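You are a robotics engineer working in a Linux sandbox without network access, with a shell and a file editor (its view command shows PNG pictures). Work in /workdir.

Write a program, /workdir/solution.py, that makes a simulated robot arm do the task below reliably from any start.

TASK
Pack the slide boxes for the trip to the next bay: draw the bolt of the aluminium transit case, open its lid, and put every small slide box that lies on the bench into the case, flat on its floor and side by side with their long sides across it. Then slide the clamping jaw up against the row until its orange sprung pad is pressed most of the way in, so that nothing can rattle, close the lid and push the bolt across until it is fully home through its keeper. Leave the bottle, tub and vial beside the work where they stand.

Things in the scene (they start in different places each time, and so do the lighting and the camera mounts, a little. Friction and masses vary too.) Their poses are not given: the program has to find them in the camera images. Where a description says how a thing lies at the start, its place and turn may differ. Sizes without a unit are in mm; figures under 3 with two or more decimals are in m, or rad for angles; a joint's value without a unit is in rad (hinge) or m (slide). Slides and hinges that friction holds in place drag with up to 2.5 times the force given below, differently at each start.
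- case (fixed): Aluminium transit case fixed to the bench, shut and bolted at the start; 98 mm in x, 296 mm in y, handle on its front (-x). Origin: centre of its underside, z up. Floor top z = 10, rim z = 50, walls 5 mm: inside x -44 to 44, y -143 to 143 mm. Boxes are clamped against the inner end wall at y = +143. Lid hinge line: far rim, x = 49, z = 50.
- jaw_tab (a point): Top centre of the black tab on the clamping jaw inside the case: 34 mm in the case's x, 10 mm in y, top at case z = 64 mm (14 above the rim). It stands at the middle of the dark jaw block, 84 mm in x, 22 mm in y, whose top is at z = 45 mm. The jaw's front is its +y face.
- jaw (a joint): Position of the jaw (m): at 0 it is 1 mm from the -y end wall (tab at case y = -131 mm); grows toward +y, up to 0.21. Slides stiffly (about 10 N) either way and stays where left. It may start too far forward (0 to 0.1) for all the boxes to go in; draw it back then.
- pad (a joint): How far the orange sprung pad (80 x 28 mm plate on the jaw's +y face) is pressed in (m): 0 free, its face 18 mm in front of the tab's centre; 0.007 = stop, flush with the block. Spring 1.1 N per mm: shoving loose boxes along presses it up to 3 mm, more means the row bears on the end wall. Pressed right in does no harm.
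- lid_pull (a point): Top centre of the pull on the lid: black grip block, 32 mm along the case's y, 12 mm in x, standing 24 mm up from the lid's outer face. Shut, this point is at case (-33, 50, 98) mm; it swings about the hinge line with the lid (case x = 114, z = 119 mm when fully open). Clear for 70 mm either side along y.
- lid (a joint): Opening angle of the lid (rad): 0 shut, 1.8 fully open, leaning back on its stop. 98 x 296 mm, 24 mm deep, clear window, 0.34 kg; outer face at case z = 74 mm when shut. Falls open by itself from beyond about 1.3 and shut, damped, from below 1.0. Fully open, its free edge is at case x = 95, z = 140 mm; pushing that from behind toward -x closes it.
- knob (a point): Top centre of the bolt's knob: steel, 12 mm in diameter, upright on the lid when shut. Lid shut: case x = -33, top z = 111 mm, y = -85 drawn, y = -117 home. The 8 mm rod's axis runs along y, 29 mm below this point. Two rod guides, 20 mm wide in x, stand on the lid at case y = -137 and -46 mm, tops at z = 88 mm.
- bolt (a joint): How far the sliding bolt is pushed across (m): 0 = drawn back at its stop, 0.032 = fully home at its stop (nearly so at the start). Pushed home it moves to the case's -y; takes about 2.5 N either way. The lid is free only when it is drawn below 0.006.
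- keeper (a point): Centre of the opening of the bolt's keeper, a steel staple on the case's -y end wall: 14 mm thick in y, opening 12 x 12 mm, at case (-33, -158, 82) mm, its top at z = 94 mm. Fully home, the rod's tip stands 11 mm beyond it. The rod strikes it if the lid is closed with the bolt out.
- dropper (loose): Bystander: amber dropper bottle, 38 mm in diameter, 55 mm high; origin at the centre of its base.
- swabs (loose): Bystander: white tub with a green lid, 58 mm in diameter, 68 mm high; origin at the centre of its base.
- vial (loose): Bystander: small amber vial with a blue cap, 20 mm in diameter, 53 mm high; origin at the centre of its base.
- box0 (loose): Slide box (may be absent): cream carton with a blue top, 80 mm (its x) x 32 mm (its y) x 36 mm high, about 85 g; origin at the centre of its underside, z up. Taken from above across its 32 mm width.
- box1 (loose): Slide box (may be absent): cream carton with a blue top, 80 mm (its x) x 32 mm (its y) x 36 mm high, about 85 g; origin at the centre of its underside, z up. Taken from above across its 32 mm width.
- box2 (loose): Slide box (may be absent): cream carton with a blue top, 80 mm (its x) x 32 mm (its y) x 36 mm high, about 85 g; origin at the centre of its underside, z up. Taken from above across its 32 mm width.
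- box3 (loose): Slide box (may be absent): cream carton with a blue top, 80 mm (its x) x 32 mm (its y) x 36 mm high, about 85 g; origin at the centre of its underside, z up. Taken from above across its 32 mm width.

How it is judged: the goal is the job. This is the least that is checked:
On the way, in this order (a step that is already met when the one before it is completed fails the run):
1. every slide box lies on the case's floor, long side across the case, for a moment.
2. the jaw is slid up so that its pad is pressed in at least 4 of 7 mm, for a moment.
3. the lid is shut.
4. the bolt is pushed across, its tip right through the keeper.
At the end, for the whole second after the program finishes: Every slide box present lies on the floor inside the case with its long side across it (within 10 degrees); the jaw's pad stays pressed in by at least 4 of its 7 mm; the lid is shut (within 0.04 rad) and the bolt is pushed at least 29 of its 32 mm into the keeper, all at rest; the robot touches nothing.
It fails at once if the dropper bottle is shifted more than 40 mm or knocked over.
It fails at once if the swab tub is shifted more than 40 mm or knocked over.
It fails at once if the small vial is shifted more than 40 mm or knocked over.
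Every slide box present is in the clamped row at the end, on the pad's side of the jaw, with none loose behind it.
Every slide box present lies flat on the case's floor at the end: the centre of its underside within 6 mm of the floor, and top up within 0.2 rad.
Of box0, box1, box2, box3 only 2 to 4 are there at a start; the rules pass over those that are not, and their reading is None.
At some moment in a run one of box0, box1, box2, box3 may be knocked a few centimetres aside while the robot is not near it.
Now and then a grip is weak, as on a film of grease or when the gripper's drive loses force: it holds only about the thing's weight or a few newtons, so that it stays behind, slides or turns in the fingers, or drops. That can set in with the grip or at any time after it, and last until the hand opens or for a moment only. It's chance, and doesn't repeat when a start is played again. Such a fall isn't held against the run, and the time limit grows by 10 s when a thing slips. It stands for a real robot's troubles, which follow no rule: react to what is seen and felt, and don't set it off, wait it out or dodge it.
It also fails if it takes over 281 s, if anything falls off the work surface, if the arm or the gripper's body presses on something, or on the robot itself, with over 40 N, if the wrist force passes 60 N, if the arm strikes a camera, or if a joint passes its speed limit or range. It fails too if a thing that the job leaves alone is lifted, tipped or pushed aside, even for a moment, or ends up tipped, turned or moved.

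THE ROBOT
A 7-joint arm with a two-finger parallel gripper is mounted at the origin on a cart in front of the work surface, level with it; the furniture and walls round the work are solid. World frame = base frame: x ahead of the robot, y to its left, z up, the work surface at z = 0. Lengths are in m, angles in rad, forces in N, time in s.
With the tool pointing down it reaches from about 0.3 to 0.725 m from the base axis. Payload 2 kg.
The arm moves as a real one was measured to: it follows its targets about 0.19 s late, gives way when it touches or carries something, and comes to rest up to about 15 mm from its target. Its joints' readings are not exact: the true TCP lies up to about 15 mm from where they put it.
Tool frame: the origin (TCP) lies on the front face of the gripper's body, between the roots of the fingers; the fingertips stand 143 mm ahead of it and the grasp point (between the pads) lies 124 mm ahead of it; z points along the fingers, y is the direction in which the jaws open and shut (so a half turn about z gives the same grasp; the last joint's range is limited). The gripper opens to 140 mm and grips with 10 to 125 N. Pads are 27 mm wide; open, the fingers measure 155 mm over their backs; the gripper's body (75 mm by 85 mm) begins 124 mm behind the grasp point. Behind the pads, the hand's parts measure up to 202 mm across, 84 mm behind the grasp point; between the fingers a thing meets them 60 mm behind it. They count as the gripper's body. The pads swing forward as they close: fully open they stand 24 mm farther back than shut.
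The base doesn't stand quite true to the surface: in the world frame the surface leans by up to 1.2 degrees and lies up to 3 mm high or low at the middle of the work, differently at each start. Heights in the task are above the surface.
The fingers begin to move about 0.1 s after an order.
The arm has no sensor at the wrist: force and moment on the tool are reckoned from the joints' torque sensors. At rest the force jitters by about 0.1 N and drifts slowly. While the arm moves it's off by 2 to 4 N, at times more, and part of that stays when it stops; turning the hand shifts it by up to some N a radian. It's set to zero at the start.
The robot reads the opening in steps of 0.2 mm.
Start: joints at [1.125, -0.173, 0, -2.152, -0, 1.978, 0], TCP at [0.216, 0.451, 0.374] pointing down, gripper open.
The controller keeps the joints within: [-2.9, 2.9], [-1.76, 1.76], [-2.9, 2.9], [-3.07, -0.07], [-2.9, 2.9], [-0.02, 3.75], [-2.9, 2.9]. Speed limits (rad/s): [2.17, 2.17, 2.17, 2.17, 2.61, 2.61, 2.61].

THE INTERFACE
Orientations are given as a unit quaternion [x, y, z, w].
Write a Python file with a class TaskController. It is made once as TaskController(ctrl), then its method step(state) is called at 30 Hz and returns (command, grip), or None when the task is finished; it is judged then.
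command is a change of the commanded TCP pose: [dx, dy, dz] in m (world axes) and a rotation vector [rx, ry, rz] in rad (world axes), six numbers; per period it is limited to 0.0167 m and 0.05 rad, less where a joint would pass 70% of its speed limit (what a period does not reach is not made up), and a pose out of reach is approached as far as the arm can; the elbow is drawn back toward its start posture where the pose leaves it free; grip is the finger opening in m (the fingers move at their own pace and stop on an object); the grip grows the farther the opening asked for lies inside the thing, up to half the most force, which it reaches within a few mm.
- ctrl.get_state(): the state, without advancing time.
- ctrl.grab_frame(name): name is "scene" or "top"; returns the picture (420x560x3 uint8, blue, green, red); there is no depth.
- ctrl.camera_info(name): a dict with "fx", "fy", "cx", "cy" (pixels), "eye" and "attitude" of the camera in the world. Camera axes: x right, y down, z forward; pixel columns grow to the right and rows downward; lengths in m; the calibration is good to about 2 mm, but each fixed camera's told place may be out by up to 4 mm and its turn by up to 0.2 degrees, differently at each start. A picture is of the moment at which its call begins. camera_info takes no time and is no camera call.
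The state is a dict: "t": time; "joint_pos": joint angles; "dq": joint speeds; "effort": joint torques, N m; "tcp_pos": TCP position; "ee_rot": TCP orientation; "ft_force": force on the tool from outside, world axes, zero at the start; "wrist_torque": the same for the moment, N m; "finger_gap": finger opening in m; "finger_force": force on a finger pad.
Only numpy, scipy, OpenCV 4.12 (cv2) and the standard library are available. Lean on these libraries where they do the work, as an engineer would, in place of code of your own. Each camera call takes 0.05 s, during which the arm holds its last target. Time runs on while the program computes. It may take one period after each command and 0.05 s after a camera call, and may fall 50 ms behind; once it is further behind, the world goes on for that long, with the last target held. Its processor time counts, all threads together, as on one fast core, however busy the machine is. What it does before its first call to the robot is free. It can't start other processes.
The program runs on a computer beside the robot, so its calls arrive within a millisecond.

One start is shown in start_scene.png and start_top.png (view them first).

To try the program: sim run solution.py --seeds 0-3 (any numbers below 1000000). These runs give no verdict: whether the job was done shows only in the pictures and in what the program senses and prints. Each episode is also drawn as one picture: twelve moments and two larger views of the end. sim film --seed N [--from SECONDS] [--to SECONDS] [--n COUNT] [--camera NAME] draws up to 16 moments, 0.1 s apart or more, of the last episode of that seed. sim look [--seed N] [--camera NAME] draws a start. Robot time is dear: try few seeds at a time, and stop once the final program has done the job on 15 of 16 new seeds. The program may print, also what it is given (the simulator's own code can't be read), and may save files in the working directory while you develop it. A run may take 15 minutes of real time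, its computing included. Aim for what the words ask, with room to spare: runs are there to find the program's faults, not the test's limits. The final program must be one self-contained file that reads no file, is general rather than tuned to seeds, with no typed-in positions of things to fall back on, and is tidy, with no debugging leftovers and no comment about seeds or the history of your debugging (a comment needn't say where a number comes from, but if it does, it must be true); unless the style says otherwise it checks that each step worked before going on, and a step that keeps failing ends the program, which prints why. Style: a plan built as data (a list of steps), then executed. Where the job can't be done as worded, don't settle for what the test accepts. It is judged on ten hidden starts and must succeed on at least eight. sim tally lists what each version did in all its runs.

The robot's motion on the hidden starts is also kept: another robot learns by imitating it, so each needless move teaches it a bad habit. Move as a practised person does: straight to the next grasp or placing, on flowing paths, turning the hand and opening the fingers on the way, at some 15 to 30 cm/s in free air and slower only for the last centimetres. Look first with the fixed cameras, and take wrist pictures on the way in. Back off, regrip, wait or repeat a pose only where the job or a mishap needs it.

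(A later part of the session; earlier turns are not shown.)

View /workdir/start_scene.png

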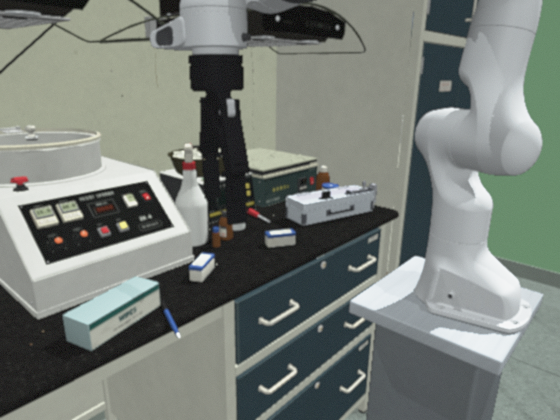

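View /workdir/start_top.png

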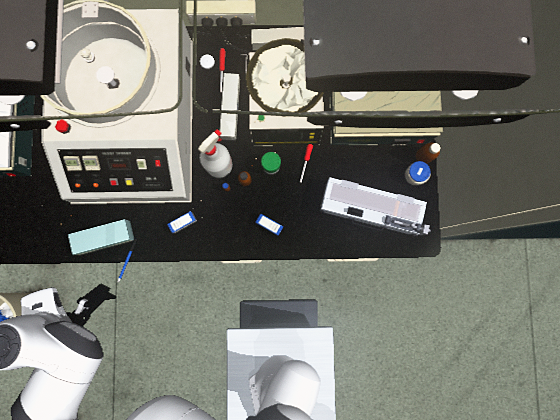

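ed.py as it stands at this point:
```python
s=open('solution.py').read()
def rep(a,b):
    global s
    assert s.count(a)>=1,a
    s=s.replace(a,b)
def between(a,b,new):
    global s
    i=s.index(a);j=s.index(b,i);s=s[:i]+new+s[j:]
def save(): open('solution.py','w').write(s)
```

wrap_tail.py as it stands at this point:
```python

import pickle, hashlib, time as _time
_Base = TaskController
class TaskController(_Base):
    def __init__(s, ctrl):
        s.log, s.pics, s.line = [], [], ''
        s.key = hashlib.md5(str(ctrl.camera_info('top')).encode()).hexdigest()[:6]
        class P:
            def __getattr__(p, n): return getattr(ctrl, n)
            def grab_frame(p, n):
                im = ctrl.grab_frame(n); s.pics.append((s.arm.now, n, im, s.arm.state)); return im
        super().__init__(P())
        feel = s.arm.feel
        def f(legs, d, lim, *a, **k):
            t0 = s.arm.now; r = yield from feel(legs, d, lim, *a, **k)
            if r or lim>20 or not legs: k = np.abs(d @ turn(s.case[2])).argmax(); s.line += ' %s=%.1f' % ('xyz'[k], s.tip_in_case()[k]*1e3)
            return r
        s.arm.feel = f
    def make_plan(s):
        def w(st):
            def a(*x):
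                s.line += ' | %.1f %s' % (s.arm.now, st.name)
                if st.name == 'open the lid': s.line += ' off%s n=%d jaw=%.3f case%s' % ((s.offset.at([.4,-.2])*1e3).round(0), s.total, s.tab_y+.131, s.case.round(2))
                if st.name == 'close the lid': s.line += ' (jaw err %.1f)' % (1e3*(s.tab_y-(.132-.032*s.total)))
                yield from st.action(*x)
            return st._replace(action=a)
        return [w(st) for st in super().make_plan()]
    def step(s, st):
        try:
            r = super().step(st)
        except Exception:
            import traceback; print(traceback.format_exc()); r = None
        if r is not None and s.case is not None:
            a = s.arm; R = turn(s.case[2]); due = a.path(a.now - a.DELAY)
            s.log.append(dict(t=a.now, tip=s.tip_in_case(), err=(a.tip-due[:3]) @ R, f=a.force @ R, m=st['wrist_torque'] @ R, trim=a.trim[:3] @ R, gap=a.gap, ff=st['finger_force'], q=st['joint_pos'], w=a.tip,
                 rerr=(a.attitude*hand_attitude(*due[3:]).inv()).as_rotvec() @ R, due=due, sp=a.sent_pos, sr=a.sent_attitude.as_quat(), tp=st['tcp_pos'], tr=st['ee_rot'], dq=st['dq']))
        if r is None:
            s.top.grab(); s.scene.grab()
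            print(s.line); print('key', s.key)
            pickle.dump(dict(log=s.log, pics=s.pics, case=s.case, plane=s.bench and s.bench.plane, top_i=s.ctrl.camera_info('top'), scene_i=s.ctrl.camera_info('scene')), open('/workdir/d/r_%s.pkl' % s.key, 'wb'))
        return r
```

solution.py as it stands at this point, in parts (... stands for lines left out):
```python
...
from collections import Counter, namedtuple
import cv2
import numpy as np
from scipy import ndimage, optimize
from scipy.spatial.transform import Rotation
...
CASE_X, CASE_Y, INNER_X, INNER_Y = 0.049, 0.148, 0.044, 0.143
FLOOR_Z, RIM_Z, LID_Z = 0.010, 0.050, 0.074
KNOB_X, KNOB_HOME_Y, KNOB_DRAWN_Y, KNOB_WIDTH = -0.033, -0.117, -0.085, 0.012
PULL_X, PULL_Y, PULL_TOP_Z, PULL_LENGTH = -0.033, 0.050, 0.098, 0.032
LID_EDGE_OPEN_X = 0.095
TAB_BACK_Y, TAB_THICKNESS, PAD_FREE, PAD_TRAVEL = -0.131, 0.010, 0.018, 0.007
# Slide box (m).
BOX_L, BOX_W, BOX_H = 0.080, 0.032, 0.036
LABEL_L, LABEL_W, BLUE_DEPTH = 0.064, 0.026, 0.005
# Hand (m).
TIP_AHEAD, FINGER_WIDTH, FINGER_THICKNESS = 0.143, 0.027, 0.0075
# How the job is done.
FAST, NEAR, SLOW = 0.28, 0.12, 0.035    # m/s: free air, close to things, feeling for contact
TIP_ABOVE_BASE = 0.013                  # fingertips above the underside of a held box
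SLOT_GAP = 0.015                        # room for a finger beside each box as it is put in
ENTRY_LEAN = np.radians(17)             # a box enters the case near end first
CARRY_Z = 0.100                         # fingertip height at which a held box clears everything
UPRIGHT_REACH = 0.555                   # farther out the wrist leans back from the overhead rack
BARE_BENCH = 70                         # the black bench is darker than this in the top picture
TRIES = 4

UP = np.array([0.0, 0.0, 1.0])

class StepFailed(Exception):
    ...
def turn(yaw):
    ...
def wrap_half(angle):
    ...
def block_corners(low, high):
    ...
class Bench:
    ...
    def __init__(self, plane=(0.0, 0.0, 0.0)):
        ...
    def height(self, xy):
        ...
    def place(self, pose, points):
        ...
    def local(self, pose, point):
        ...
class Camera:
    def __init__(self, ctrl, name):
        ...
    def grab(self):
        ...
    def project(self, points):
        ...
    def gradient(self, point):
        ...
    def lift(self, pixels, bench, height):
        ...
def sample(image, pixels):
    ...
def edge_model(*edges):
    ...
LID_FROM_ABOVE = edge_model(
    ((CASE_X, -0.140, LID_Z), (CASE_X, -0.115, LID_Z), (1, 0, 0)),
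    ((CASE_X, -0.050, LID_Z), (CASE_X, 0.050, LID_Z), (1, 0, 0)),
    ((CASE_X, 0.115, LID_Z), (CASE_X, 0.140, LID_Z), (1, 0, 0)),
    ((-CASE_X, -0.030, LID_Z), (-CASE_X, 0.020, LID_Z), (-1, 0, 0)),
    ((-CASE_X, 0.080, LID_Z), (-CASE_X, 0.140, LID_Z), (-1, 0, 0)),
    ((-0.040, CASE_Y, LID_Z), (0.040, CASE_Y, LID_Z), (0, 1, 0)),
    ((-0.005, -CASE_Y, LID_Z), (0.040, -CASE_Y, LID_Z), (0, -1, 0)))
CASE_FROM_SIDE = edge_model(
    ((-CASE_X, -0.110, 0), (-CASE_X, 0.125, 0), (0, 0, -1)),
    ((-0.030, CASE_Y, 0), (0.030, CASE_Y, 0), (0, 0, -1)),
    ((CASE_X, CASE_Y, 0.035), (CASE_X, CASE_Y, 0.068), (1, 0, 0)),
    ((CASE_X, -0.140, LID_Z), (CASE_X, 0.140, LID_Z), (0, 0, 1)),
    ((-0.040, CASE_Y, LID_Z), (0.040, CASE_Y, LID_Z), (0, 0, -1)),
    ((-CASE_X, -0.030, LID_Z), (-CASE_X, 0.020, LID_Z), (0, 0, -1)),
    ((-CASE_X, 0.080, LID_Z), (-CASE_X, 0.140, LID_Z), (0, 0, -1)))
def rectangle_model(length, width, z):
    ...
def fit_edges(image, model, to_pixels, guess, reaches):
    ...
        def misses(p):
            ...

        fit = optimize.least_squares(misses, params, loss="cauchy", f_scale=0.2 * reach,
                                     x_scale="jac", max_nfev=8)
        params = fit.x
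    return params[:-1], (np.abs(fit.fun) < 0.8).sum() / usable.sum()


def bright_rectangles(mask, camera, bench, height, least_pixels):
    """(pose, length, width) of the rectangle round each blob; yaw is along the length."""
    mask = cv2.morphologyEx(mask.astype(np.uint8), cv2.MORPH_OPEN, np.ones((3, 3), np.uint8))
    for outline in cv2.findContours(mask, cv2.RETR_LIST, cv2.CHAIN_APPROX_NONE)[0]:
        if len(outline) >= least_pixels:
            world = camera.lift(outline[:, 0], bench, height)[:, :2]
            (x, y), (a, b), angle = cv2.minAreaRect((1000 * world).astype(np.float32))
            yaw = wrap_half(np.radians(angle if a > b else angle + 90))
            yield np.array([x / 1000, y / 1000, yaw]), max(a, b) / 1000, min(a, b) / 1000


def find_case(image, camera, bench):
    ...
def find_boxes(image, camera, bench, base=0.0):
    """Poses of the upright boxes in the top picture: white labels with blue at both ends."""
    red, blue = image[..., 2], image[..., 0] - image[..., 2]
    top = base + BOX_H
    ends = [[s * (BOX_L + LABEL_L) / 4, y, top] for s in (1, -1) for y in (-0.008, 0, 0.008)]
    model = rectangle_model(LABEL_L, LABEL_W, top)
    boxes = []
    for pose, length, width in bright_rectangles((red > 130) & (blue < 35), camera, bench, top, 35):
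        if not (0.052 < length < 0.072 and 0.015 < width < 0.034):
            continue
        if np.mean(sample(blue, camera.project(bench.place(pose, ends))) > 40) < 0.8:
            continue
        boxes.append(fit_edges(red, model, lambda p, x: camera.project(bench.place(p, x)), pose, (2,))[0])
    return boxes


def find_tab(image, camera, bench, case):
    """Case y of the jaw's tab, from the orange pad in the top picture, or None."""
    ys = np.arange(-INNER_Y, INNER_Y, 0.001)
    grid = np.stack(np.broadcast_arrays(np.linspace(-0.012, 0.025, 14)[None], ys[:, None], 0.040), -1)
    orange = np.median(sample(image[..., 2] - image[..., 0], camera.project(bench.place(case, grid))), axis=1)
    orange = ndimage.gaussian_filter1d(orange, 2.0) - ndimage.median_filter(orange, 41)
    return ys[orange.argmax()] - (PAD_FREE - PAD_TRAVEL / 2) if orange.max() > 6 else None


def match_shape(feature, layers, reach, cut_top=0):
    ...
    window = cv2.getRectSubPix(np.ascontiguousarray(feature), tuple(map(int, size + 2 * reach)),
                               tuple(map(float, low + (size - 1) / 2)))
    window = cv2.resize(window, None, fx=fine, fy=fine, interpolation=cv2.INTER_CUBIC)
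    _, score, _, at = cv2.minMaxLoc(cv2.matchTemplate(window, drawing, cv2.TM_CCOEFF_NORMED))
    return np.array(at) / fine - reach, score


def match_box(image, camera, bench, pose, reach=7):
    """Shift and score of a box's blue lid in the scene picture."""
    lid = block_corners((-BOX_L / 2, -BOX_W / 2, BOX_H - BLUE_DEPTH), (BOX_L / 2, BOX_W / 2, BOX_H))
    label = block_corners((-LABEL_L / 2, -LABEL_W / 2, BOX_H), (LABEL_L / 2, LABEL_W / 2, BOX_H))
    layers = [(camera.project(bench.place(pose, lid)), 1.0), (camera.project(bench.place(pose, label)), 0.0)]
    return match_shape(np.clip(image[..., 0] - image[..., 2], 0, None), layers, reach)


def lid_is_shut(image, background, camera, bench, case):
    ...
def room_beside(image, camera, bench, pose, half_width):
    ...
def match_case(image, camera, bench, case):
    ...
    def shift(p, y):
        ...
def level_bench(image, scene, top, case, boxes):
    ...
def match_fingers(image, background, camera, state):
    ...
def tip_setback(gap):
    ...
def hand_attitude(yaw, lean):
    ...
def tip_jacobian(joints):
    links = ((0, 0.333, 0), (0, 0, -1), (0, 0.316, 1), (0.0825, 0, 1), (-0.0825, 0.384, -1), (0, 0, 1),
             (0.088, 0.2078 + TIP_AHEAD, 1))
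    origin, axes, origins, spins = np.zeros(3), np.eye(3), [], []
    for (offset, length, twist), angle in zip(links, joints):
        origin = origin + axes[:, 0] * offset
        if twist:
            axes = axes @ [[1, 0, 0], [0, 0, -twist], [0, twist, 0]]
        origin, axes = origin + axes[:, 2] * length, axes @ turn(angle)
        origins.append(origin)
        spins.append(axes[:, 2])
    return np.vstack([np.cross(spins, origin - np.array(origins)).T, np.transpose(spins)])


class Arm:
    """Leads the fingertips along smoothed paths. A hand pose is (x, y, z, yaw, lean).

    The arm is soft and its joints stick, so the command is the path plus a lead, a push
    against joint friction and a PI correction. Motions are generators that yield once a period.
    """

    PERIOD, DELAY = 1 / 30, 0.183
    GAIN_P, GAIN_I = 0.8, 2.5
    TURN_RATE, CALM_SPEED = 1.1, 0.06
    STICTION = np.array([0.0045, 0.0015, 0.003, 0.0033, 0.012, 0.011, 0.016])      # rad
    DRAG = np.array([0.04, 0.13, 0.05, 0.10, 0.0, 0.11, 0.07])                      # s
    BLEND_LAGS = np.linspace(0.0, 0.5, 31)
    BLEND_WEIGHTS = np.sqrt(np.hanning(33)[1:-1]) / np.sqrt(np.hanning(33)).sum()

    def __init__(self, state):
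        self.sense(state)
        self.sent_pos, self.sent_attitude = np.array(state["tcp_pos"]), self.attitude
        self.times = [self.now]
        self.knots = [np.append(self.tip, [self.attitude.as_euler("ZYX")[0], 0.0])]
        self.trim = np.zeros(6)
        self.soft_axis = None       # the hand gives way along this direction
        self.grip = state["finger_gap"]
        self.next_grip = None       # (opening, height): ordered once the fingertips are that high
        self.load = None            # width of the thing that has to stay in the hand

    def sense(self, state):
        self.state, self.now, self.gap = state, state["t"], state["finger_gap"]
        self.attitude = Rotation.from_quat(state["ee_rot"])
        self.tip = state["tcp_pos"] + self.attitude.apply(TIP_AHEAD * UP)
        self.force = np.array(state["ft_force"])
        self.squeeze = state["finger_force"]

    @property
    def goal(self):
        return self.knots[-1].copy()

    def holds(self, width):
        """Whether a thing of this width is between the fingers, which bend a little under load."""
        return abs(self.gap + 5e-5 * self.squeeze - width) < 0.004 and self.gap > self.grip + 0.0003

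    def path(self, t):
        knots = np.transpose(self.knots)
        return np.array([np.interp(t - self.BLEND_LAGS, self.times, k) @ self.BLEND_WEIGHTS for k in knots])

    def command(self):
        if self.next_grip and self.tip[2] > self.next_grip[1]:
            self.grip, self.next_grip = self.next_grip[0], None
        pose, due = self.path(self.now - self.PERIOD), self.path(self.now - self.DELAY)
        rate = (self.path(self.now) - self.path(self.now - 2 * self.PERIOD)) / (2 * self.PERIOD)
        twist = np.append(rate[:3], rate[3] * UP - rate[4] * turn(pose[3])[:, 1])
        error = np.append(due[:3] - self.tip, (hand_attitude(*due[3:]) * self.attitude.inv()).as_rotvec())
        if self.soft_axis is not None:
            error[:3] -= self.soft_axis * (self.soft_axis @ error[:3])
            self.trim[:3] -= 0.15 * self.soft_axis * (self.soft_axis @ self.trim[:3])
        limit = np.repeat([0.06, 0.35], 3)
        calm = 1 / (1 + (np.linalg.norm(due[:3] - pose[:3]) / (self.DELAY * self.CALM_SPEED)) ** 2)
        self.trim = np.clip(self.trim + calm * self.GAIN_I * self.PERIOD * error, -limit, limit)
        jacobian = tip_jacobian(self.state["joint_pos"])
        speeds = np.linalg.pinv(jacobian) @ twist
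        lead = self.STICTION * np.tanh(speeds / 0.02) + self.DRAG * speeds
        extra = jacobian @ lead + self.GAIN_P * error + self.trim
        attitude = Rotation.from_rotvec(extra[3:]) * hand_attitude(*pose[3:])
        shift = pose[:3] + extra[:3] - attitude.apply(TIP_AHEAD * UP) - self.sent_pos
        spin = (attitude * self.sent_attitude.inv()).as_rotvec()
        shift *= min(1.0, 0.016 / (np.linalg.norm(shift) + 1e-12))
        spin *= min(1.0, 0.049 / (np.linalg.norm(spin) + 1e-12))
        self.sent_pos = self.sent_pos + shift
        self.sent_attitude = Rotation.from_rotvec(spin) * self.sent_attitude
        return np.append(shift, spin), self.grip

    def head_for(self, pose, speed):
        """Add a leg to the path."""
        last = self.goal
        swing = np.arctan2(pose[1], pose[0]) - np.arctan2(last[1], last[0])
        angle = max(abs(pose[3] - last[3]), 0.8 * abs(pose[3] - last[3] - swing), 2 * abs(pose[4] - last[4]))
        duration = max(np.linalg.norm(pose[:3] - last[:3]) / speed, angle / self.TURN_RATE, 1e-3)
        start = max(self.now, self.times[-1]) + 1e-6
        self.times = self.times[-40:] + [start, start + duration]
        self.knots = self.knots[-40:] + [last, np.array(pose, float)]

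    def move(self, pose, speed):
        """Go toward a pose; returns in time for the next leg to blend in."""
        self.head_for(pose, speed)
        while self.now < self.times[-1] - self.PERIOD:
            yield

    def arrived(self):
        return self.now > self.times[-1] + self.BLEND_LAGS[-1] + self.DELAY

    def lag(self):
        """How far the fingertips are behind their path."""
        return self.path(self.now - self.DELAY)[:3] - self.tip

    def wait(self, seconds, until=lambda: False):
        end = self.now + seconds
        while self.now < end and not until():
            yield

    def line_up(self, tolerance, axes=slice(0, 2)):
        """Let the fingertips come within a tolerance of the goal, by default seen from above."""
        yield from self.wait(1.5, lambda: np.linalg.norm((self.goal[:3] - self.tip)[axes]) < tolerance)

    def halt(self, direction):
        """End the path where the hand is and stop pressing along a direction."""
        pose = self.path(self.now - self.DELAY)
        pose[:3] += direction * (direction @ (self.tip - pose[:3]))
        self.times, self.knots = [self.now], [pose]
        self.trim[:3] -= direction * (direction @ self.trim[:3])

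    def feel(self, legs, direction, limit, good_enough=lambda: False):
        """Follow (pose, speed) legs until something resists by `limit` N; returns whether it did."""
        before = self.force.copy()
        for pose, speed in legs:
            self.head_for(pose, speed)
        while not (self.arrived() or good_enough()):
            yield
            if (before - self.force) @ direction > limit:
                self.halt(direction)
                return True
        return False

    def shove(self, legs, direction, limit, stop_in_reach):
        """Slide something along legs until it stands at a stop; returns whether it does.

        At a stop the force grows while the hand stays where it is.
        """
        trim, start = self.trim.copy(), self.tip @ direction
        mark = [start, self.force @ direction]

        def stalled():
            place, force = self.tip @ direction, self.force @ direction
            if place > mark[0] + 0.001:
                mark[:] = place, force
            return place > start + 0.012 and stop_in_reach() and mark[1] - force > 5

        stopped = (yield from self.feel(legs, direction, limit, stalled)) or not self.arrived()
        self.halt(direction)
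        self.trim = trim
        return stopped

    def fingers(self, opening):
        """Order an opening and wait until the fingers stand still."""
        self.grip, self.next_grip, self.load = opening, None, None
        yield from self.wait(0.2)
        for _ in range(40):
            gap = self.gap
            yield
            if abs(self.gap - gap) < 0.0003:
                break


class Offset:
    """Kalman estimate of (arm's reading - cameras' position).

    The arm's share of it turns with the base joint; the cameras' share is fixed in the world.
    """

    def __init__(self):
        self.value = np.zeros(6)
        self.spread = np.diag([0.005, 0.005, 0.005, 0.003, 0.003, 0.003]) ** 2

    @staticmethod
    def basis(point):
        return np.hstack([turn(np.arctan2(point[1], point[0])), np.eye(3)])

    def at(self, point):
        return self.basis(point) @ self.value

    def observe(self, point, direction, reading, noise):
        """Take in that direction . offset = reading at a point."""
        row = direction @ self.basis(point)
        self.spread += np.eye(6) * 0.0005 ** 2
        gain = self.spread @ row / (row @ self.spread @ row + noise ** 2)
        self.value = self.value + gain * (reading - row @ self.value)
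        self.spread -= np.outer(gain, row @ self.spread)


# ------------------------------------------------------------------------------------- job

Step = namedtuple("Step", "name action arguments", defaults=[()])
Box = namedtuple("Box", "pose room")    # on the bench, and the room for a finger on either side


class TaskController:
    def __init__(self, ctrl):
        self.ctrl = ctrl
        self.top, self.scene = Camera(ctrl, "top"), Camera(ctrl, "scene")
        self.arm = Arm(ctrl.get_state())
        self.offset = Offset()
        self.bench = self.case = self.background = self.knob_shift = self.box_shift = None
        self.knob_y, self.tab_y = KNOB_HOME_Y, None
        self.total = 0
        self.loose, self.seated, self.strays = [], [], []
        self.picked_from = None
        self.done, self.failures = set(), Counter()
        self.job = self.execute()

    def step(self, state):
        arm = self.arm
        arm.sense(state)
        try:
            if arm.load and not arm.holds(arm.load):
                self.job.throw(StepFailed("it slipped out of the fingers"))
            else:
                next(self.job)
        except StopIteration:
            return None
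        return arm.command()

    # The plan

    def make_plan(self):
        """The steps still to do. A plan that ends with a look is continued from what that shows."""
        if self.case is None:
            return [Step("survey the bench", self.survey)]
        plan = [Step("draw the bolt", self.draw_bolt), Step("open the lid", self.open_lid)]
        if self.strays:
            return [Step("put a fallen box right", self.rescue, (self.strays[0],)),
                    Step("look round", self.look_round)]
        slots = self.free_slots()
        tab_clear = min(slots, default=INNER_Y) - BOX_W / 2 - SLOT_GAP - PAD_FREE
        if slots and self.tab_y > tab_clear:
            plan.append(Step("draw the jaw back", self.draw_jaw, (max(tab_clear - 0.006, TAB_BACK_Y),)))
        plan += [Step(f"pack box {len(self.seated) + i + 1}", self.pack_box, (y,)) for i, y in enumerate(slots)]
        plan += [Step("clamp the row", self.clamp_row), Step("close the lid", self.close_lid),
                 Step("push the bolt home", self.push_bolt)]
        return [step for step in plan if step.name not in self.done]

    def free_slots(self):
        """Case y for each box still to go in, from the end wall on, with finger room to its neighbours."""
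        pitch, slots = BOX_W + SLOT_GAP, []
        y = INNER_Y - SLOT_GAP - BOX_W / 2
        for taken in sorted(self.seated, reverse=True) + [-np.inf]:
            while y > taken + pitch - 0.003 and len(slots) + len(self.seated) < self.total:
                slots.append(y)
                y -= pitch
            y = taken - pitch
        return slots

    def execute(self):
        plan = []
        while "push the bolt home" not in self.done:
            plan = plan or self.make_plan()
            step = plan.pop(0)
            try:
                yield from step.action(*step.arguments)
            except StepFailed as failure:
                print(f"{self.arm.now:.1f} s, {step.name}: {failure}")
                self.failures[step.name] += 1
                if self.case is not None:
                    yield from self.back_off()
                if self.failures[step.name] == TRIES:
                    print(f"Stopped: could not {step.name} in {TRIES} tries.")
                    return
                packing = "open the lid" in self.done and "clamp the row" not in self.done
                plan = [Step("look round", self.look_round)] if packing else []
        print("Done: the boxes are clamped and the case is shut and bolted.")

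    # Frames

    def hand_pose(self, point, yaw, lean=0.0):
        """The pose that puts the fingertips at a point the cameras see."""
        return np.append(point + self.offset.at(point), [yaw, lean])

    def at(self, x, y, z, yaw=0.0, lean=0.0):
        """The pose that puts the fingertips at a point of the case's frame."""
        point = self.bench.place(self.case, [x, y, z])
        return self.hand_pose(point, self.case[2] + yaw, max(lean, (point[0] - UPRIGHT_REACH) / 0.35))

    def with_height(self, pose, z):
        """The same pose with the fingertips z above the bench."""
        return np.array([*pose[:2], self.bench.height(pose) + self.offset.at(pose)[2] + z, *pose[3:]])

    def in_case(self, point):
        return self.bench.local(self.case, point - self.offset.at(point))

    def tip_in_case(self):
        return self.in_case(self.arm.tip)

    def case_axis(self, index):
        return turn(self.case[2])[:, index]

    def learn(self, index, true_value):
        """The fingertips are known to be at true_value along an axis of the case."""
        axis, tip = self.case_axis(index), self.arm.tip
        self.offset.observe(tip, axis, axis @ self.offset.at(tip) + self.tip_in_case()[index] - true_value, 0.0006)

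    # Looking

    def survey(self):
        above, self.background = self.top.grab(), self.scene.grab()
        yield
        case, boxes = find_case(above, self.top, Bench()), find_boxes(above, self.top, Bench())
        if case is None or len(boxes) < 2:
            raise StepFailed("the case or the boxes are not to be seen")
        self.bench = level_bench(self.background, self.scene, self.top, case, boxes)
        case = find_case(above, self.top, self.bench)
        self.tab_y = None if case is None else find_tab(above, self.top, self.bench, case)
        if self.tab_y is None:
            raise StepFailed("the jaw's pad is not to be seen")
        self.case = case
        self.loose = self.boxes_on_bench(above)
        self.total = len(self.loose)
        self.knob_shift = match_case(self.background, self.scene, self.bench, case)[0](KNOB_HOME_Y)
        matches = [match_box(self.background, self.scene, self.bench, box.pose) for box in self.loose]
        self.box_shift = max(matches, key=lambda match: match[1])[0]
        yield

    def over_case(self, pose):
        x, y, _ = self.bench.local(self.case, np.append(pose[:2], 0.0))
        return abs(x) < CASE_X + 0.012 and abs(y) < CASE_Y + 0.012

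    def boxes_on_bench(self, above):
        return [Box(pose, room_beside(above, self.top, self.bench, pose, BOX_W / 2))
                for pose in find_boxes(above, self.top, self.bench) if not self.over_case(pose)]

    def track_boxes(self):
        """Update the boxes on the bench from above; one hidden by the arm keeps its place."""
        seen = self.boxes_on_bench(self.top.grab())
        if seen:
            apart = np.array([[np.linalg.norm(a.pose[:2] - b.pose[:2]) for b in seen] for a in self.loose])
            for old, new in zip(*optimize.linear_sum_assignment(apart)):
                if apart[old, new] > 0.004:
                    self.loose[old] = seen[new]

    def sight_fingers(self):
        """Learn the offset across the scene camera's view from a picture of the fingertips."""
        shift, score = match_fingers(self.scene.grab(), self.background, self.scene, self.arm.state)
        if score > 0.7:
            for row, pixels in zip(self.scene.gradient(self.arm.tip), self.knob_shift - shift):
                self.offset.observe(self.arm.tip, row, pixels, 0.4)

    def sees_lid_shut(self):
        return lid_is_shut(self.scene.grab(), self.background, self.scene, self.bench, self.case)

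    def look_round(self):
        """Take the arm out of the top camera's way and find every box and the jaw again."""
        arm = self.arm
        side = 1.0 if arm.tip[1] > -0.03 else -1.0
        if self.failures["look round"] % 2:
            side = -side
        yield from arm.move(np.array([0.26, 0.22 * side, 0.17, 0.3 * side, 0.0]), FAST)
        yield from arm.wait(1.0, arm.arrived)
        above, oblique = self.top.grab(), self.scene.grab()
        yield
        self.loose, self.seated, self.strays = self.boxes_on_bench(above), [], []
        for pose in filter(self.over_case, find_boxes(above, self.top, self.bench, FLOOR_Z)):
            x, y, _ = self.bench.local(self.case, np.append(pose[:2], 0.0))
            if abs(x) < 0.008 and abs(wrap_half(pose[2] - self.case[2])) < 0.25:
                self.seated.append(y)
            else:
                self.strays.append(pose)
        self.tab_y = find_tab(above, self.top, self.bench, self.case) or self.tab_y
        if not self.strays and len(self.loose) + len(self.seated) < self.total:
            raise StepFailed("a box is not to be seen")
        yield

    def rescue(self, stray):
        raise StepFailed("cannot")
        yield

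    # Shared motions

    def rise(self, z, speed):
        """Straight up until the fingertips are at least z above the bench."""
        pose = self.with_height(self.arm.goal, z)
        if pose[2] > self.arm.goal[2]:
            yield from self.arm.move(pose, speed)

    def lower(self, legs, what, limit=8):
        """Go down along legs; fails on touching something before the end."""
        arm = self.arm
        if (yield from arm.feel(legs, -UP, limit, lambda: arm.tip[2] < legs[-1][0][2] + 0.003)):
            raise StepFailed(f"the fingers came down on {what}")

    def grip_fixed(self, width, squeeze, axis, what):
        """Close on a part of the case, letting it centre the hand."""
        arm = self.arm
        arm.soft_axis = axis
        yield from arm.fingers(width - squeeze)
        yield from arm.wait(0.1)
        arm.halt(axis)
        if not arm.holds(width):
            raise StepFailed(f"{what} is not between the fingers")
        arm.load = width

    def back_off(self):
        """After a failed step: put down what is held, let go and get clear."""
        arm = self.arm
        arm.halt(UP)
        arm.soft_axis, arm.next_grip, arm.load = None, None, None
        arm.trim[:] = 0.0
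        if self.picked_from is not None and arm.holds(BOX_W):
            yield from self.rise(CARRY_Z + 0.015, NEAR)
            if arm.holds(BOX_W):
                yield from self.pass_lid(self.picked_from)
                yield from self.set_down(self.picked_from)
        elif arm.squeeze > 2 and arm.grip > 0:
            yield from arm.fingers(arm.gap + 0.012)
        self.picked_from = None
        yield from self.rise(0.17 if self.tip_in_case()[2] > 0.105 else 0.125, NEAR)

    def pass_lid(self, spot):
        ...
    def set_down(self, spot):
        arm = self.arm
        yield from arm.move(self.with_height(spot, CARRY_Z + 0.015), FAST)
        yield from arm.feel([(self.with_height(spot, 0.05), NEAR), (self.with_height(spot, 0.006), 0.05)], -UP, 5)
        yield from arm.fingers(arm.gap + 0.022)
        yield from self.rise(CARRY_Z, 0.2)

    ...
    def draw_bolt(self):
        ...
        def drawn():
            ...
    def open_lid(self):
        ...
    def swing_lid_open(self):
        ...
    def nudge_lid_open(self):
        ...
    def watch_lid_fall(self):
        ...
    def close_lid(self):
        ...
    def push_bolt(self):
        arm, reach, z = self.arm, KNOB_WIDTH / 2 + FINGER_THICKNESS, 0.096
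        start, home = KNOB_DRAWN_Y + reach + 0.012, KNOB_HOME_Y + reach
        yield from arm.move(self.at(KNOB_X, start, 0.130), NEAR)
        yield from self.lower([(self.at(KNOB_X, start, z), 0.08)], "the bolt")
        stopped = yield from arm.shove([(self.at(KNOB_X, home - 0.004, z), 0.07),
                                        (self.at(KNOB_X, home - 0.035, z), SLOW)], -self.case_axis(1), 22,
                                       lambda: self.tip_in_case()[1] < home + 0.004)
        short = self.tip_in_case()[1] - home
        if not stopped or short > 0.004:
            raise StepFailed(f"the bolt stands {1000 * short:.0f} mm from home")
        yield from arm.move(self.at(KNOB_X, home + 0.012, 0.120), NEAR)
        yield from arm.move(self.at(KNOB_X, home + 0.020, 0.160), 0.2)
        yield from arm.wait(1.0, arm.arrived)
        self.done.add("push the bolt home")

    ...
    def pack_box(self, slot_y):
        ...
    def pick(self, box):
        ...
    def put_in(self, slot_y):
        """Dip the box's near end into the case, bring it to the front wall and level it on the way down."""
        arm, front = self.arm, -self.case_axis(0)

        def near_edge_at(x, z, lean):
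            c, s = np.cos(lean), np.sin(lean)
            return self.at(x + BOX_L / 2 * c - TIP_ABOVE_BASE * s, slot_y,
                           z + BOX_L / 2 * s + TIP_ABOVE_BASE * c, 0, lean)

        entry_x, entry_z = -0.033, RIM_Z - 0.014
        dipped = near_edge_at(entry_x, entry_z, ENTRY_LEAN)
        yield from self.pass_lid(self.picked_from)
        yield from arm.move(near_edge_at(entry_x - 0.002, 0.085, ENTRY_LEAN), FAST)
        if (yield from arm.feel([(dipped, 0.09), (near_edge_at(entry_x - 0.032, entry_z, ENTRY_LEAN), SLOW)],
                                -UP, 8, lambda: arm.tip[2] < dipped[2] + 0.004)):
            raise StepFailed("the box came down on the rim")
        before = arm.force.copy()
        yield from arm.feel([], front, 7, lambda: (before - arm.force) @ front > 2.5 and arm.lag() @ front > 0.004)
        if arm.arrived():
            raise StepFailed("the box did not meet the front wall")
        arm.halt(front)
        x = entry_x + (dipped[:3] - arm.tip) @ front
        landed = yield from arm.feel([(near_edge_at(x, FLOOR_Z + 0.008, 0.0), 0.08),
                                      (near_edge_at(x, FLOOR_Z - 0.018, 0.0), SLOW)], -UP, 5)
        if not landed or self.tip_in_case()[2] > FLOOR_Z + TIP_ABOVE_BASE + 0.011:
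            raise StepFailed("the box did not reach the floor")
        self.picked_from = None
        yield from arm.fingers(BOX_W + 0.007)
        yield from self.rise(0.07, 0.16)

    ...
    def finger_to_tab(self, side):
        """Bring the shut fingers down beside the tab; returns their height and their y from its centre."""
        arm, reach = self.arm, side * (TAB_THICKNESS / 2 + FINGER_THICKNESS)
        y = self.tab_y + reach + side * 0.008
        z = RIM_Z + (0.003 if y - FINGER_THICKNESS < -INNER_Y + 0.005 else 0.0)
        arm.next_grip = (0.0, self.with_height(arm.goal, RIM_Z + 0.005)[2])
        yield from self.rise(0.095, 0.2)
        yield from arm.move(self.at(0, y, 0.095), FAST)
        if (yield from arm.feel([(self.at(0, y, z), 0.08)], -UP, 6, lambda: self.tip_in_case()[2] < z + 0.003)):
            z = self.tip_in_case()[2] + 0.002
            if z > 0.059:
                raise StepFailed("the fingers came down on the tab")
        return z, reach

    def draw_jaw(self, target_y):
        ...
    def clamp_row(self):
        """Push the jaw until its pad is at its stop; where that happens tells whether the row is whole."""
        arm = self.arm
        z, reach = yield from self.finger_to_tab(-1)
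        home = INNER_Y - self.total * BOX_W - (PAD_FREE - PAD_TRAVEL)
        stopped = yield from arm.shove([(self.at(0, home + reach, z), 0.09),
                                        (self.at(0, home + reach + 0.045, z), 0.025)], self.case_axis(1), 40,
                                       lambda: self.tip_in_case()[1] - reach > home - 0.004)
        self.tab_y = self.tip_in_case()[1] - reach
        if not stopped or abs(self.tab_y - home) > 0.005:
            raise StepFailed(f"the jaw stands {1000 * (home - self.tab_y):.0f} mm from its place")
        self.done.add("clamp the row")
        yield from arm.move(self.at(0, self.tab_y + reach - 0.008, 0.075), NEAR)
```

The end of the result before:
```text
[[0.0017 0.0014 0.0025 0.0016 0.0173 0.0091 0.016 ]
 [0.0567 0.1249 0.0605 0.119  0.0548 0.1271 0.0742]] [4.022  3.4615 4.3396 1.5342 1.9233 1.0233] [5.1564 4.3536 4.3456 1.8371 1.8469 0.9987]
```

```bash
cd /workdir; python3 - <<'E'
from ed import *
rep("[0.0045, 0.0015, 0.003, 0.0033, 0.012, 0.011, 0.016]","[0.0035, 0.0015, 0.003, 0.0025, 0.017, 0.010, 0.016]")
rep("[0.04, 0.13, 0.05, 0.10, 0.0, 0.11, 0.07]","[0.05, 0.125, 0.055, 0.11, 0.05, 0.12, 0.07]")
rep("2 * abs(pose[4] - last[4])","2.4 * abs(pose[4] - last[4])")
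rep("TIP_AHEAD, FINGER_WIDTH, FINGER_THICKNESS = 0.143, 0.027, 0.0075","TIP_AHEAD, FINGER_WIDTH, FINGER_THICKNESS = 0.143, 0.027, 0.0075\nPUSH_REACH = 0.005                      # from the middle of the shut fingertips to what they push")
rep("KNOB_WIDTH / 2 + FINGER_THICKNESS","KNOB_WIDTH / 2 + PUSH_REACH");rep("TAB_THICKNESS / 2 + FINGER_THICKNESS","TAB_THICKNESS / 2 + PUSH_REACH")
rep("y = self.tab_y + reach + side * 0.008","y = self.tab_y + reach + side * 0.010")
rep("start, home = KNOB_DRAWN_Y + reach + 0.012","start, home = KNOB_DRAWN_Y + reach + 0.014")
rep("< home + 0.004)","< home + 0.007)");rep("short > 0.004","short > 0.007");rep("> home - 0.004)","> home - 0.007)");rep("abs(self.tab_y - home) > 0.005","abs(self.tab_y - home) > 0.007")
between("        x = entry_x + (dipped","        self.picked_from = None\n        yield from arm.fingers(BOX_W + 0.007)",'''        x = entry_x + (dipped[:3] - arm.tip) @ front + 0.002

        def low():
            return self.tip_in_case()[2] < FLOOR_Z + TIP_ABOVE_BASE + 0.010

        if (yield from arm.feel([(near_edge_at(x, FLOOR_Z + 0.010, 0.0), 0.08),
                                 (near_edge_at(x, FLOOR_Z - 0.020, 0.0), SLOW)], -UP, 12, low)):
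            raise StepFailed("the box did not go down to the floor")
        if not (yield from arm.feel([], -UP, 4.5)):
            raise StepFailed("the floor was not felt")
''')
# vision for fallen boxes
rep("def bright_rectangles(mask, camera, bench, height, least_pixels):","def bright_rectangles(mask, camera, bench, height, least_pixels, thinnest=3):")
rep("cv2.MORPH_OPEN, np.ones((3, 3), np.uint8))","cv2.MORPH_OPEN, np.ones((thinnest, thinnest), np.uint8))")
rep('''    """Poses of the upright boxes in the top picture: white labels with blue at both ends."""''','''    """Poses of the upright boxes in the top picture: white labels with blue at both ends.

    A fourth figure is the label's seen length over its true one; a tilted box looks short.
    """''')
rep('''        boxes.append(fit_edges(red, model, lambda p, x: camera.project(bench.place(p, x)), pose, (2,))[0])''','''        boxes.append(fit_edges(red, model, lambda p, x: camera.project(bench.place(p, x * [p[3], 1, 1])),
                               [*pose, 1.0], (2,))[0])''')
rep('''def find_tab(''','''def silhouette(camera, bench, pose, low, high, shape):
    """Mask of a block given in a thing's frame."""
    mask = np.zeros(shape[:2], np.uint8)
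    pixels = camera.project(bench.place(pose, block_corners(low, high)))
    return cv2.fillConvexPoly(mask, cv2.convexHull(np.round(pixels).astype(np.int32)), 1) > 0


def box_silhouette(camera, bench, pose, shape, margin):
    half = np.array([BOX_L, BOX_W]) / 2 + margin
    return silhouette(camera, bench, pose, (*-half, 0.0), (*half, BOX_H), shape)


def find_toppled(image, camera, bench, region):
    """(pose, length) of boxes that are not upright in a region of the top picture.

    A box on its side shows its blue lid toward the pose's +y.
    """
    blue = image[..., 0] - image[..., 2]
    found = []
    for pose, length, width in bright_rectangles((image[..., 0] > 110) & region, camera, bench, BOX_W, 25, 5):
        if 0.020 < width < 0.048 and length < 0.095:
            edge = np.array([[x, y, BOX_W] for x in np.linspace(-0.3, 0.3, 7) * length for y in (0.012, 0.015, 0.018)])
            left, right = (sample(blue, camera.project(bench.place(pose, edge * [1, s, 1]))).mean() for s in (1, -1))
            found.append((pose + [0, 0, np.pi * (right > left)], length))
    return found


def find_tab(''')
rep("def match_box(image, camera, bench, pose, reach=7):","def match_box(image, camera, bench, pose, base=0.0):")
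rep('''    layers = [(camera.project(bench.place(pose, lid)), 1.0), (camera.project(bench.place(pose, label)), 0.0)]
    return match_shape(np.clip(image[..., 0] - image[..., 2], 0, None), layers, reach)''','''    layers = [(camera.project(bench.place(pose, part + base * UP)), value) for part, value in ((lid, 1.0), (label, 0.0))]
    return match_shape(np.clip(image[..., 0] - image[..., 2], 0, None), layers, 8)''')
rep('''Box = namedtuple("Box", "pose room")    # on the bench, and the room for a finger on either side
''','''Box = namedtuple("Box", "pose room")    # upright on the bench, and the room for a finger on either side
Stray = namedtuple("Stray", "pose length upright")      # a box that cannot be packed as it lies
''')
rep("        self.picked_from = None\n        self.done,","        self.picked_from = self.work_area = self.bare = None\n        self.done,")
rep('''        self.knob_shift = match_case(''','''        self.work_area = above.max(2) < BARE_BENCH
        for box in self.loose:
            self.work_area |= box_silhouette(self.top, self.bench, box.pose, above.shape, 0.008)
        self.work_area |= silhouette(self.top, self.bench, case, (-0.06, -0.16, 0), (0.06, 0.16, LID_Z), above.shape)
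        self.work_area &= ~silhouette(self.top, self.bench, case, (0.046, -0.155, 0.045), (0.13, 0.155, 0.15), above.shape)
        self.knob_shift = match_case(''')
between("        self.loose, self.seated, self.strays = self.boxes_on_bench","    # Shared motions",'''        self.loose, self.seated, self.strays = [], [], []
        self.bare, unexplained = above.max(2) < BARE_BENCH, self.work_area.copy()
        for box in self.boxes_on_bench(above):
            unexplained &= ~box_silhouette(self.top, self.bench, box.pose, above.shape, 0.004)
            if box.pose[3] < 0.93:
                self.strays.append(Stray(box.pose, BOX_L, True))
            else:
                self.loose.append(box)
        for pose in filter(self.over_case, find_boxes(above, self.top, self.bench, FLOOR_Z)):
            unexplained &= ~box_silhouette(self.top, self.bench, pose, above.shape, 0.003)
            x, y, _ = self.bench.local(self.case, np.append(pose[:2], 0.0))
            shift, score = match_box(oblique, self.scene, self.bench, pose, FLOOR_Z + BOX_H)
            on_top = score > 0.7 and abs(shift[1]) < 5
            if abs(x) < 0.008 and abs(wrap_half(pose[2] - self.case[2])) < 0.3 and pose[3] > 0.95 and not on_top:
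                self.seated.append(y)
            else:
                self.strays.append(Stray(pose, BOX_L, True))
        self.tab_y = find_tab(above, self.top, self.bench, self.case) or self.tab_y
        if not self.strays and len(self.loose) + len(self.seated) < self.total:
            toppled = find_toppled(above, self.top, self.bench, unexplained)
            self.strays = [Stray(pose, length, False) for pose, length in sorted(toppled, key=lambda t: -t[1])]
            if not self.strays:
                raise StepFailed("a box is not to be seen")
        yield

    def free_spot(self, leaving):
        """A bare place beside the case and near the bench's front, once a box has left its place."""
        bare = self.bare | (self.work_area & box_silhouette(self.top, self.bench, leaving, self.bare.shape, 0.008))
        bare = cv2.morphologyEx(bare.astype(np.uint8), cv2.MORPH_CLOSE, np.ones((3, 3), np.uint8))
        pixels = np.argwhere(bare)[::3]
        points = self.top.lift(pixels[:, ::-1], self.bench, 0.0)
        clear = cv2.distanceTransform(bare, cv2.DIST_L2, 5)[tuple(pixels.T)] * self.top.eye[2] / self.top.focal[0]
        reach = np.hypot(points[:, 0], points[:, 1])
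        merit = np.minimum(clear, 0.065) - 0.1 * reach - 0.02 * np.linalg.norm(points[:, :2] - leaving[:2], axis=1)
        beside = (points - [*self.case[:2], 0.0]) @ self.case_axis(1) > CASE_Y
        return points[np.where(beside & (reach > 0.38), merit, -np.inf).argmax()]

''')
rep('''    # Jaw
''','''    def rescue(self, stray):
        """Move a box that has fallen badly to a free place; a toppled one is given a quarter turn there."""
        arm = self.arm
        inside, on_end = self.over_case(stray.pose), stray.length < 0.055
        roll = not (inside or stray.upright)
        by_ends = roll and not on_end
        facing = stray.pose[2] + np.pi / 2 * by_ends
        yaw = wrap_half(facing - 0.2) + 0.2
        width = BOX_L if by_ends else (BOX_W + BOX_H) / 2
        z = 0.030 if inside else 0.045 if on_end else TIP_ABOVE_BASE - tip_setback(width)
        spot = self.hand_pose(self.bench.place(stray.pose, [0, 0, z]), yaw)
        arm.grip = width + (0.016 if inside else 0.026)
        yield from arm.move(self.with_height(spot, 0.125), FAST)
        if (yield from arm.feel([(self.with_height(spot, 0.09), NEAR), (spot, 0.06)], -UP, 6)):
            yield from arm.move(arm.goal + [0, 0, 0.003, 0, 0], SLOW)
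        yield from arm.fingers(width - 0.016)
        if arm.squeeze < 2:
            raise StepFailed("the box is not between the fingers")
        arm.load = arm.gap + FINGER_GIVE * arm.squeeze
        yield from self.rise(CARRY_Z + 0.025, NEAR)
        spot = self.hand_pose(self.free_spot(stray.pose), yaw)
        if roll:
            # The wrist swings out along the bench, away from the case, and the blue side comes up.
            sign = np.sign(np.cos(facing - yaw))
            spot[3] = -sign * np.pi / 2
            yield from arm.move(self.with_height(spot, CARRY_Z), FAST)
            spot[4] = sign * ROLL_LEAN
        elif inside:
            yield from self.pass_lid(spot)
        yield from self.set_down(spot)
        if roll:
            yield from arm.move(np.append(arm.goal[:3], [spot[3] / 2, 0.0]), FAST)

    # Jaw
''')
rep("5e-5 * self.squeeze","FINGER_GIVE * self.squeeze")
rep("PUSH_REACH = 0.005 ","FINGER_GIVE = 5e-5                      # m per N by which the opening reads short under load\nPUSH_REACH = 0.005 ")
rep("CARRY_Z = 0.100 ","ROLL_LEAN = np.radians(65)              # turned this far, a box on its side drops onto its base\nCARRY_Z = 0.100 ")
rep("(self.with_height(spot, 0.006), 0.05)]","(self.with_height(spot, 0.0), 0.05)]")
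save()
s=open('wrap_tail.py').read()
s=s.replace("        if r is not None and s.case is not None:",'''        if r is not None and s.case is not None and s.key in DROP:
            n, y = DROP[s.key]
            if not hasattr(s, 'td') and s.arm.load == BOX_W and s.picked_from is not None and len(s.seated) == n and s.tip_in_case()[2] > .06 and s.tip_in_case()[1] < y: s.td = s.arm.now
            if hasattr(s, 'td') and s.arm.now < s.td + .15: r = (r[0], .05)
        if r is not None and s.case is not None:''').replace("_Base = ","DROP = {}\n_Base = ")
open('wrap_tail.py','w').write(s)
E
cat > go.sh <<'E'
cat solution.py wrap_tail.py > dev.py; [ -n "$2" ] && echo "$2" >> dev.py; sim run dev.py --seeds $1 | grep -v 'drawn, picture'; ls -t pics | head -1
E
sh go.sh 4-7 "DROP={'cf5dee':(1,.33),'1aad40':(1,.16),'ff175e':(0,.26),'12c3ac':(1,.24)}"
```

```text
seed 4: ran (136.42 s, 0.33 s of it while the program computed)
  peaks (forces smoothed over 0.04 s; joint_speed as a share of its limit): {'wrist_N': 21.91, 'joint_speed': 0.5}
  printed:
    23.6 s, pack box 2: it slipped out of the fingers
    81.3 s, put a fallen box right: the box is not between the fingers
    96.0 s, put a fallen box right: the box is not between the fingers
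    119.5 s, put a fallen box right: the box is not between the fingers
    134.2 s, put a fallen box right: the box is not between the fingers
    Stopped: could not put a fallen box right in 4 tries.
     | 0.0 survey the bench | 0.3 draw the bolt y=-79.5 | 6.5 open the lid off[  7. -10.  -2.] n=2 jaw=0.051 case[ 0.44 -0.2  -0.5 ] | 11.8 pack box 1 x=-5.4 z=22.2 | 19.2 pack box 2 | 25.5 put a fallen box right z=13.5 | 32.5 look round | 34.3 put a fallen box right z=13.8 | 41.2 look round | 43.0 put a fallen box right z=13.6 | 49.8 look round | 51.6 put a fallen box right z=13.7 | 58.6 look round | 60.4 put a fallen box right z=13.7 | 67.3 look round | 69.2 put a fallen box right z=13.8 | 76.2 look round | 78.0 put a fallen box right z=46.6 | 83.8 put a fallen box right z=13.4 | 90.8 look round | 92.7 put a fallen box right z=46.6 | 98.5 put a fallen box right z=13.5 | 105.5 look round | 107.4 put a fallen box right z=13.7 | 114.3 look round | 116.2 put a fallen box right z=46.6 | 122.0 put a fallen box right z=13.5 | 129.0 look round | 130.9 put a fallen box right z=46.6
    key cf5dee
seed 5: ran (54.29 s, 0.23 s of it while the program computed)
  peaks (forces smoothed over 0.04 s; joint_speed as a share of its limit): {'wrist_N': 26.56, 'joint_speed': 0.5}
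  printed:
    24.0 s, pack box 2: it slipped out of the fingers
    Done: the boxes are clamped and the case is shut and bolted.
     | 0.0 survey the bench | 0.3 draw the bolt | 6.3 open the lid off[ 4. -9. -2.] n=2 jaw=0.082 case[ 0.44 -0.18 -0.45] | 11.7 pack box 1 x=-4.9 z=22.6 | 18.4 pack box 2 | 26.3 put a fallen box right z=44.6 | 33.0 look round | 34.9 pack box 2 x=-6.7 z=23.5 | 41.7 clamp the row y=59.1 | 46.1 close the lid (jaw err 1.1) | 49.2 push the bolt home y=-105.6
    key 1aad40
seed 6: ran (55.97 s, 0.3 s of it while the program computed)
  peaks (forces smoothed over 0.04 s; joint_speed as a share of its limit): {'wrist_N': 31.63, 'joint_speed': 0.51}
  printed:
    16.0 s, pack box 1: it slipped out of the fingers
    Done: the boxes are clamped and the case is shut and bolted.
     | 0.0 survey the bench | 0.3 draw the bolt | 6.6 open the lid off[ 0. -6. -2.] n=3 jaw=0.098 case[ 0.44 -0.21 -0.42] | 12.0 pack box 1 | 18.4 pack box 1 x=-6.8 z=22.5 | 26.6 pack box 2 x=-10.7 z=21.8 | 35.1 pack box 3 x=-4.4 z=21.4 | 44.0 clamp the row y=27.2 | 47.8 close the lid (jaw err 1.2) | 50.9 push the bolt home y=-106.4
    key ff175e
seed 7: ran (96.93 s, 0.3 s of it while the program computed)
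  peaks (forces smoothed over 0.04 s; joint_speed as a share of its limit): {'wrist_N': 33.42, 'joint_speed': 0.5}
  printed:
    25.0 s, pack box 2: it slipped out of the fingers
    30.6 s, put a fallen box right: the box is not between the fingers
    49.7 s, pack box 2: the fingers came down on something
    68.5 s, pack box 2: the fingers came down on something
    75.6 s, put a fallen box right: it slipped out of the fingers
    94.5 s, pack box 2: the fingers came down on something
    Stopped: could not pack box 2 in 4 tries.
     | 0.0 survey the bench | 0.3 draw the bolt y=-85.6 | 6.3 open the lid off[-0. -7.  4.] n=2 jaw=0.040 case[ 0.44 -0.17 -0.46] | 11.8 pack box 1 x=-8.8 z=23.0 | 19.7 pack box 2 | 27.4 put a fallen box right z=48.4 | 33.1 put a fallen box right z=21.5 | 39.9 look round | 41.6 pack box 1 x=-5.6 z=23.7 | 48.4 pack box 2 z=48.1 | 52.6 put a fallen box right z=47.8 z=35.1 | 58.9 look round | 60.6 pack box 1 x=-4.9 z=23.8 | 67.1 pack box 2 z=48.4 | 71.3 put a fallen box right | 78.1 put a fallen box right z=21.2 | 84.9 look round | 86.6 pack box 1 x=-5.1 z=23.8 | 93.2 pack box 2 z=48.5
    key 12c3ac
4 run
film_23_7.png
```

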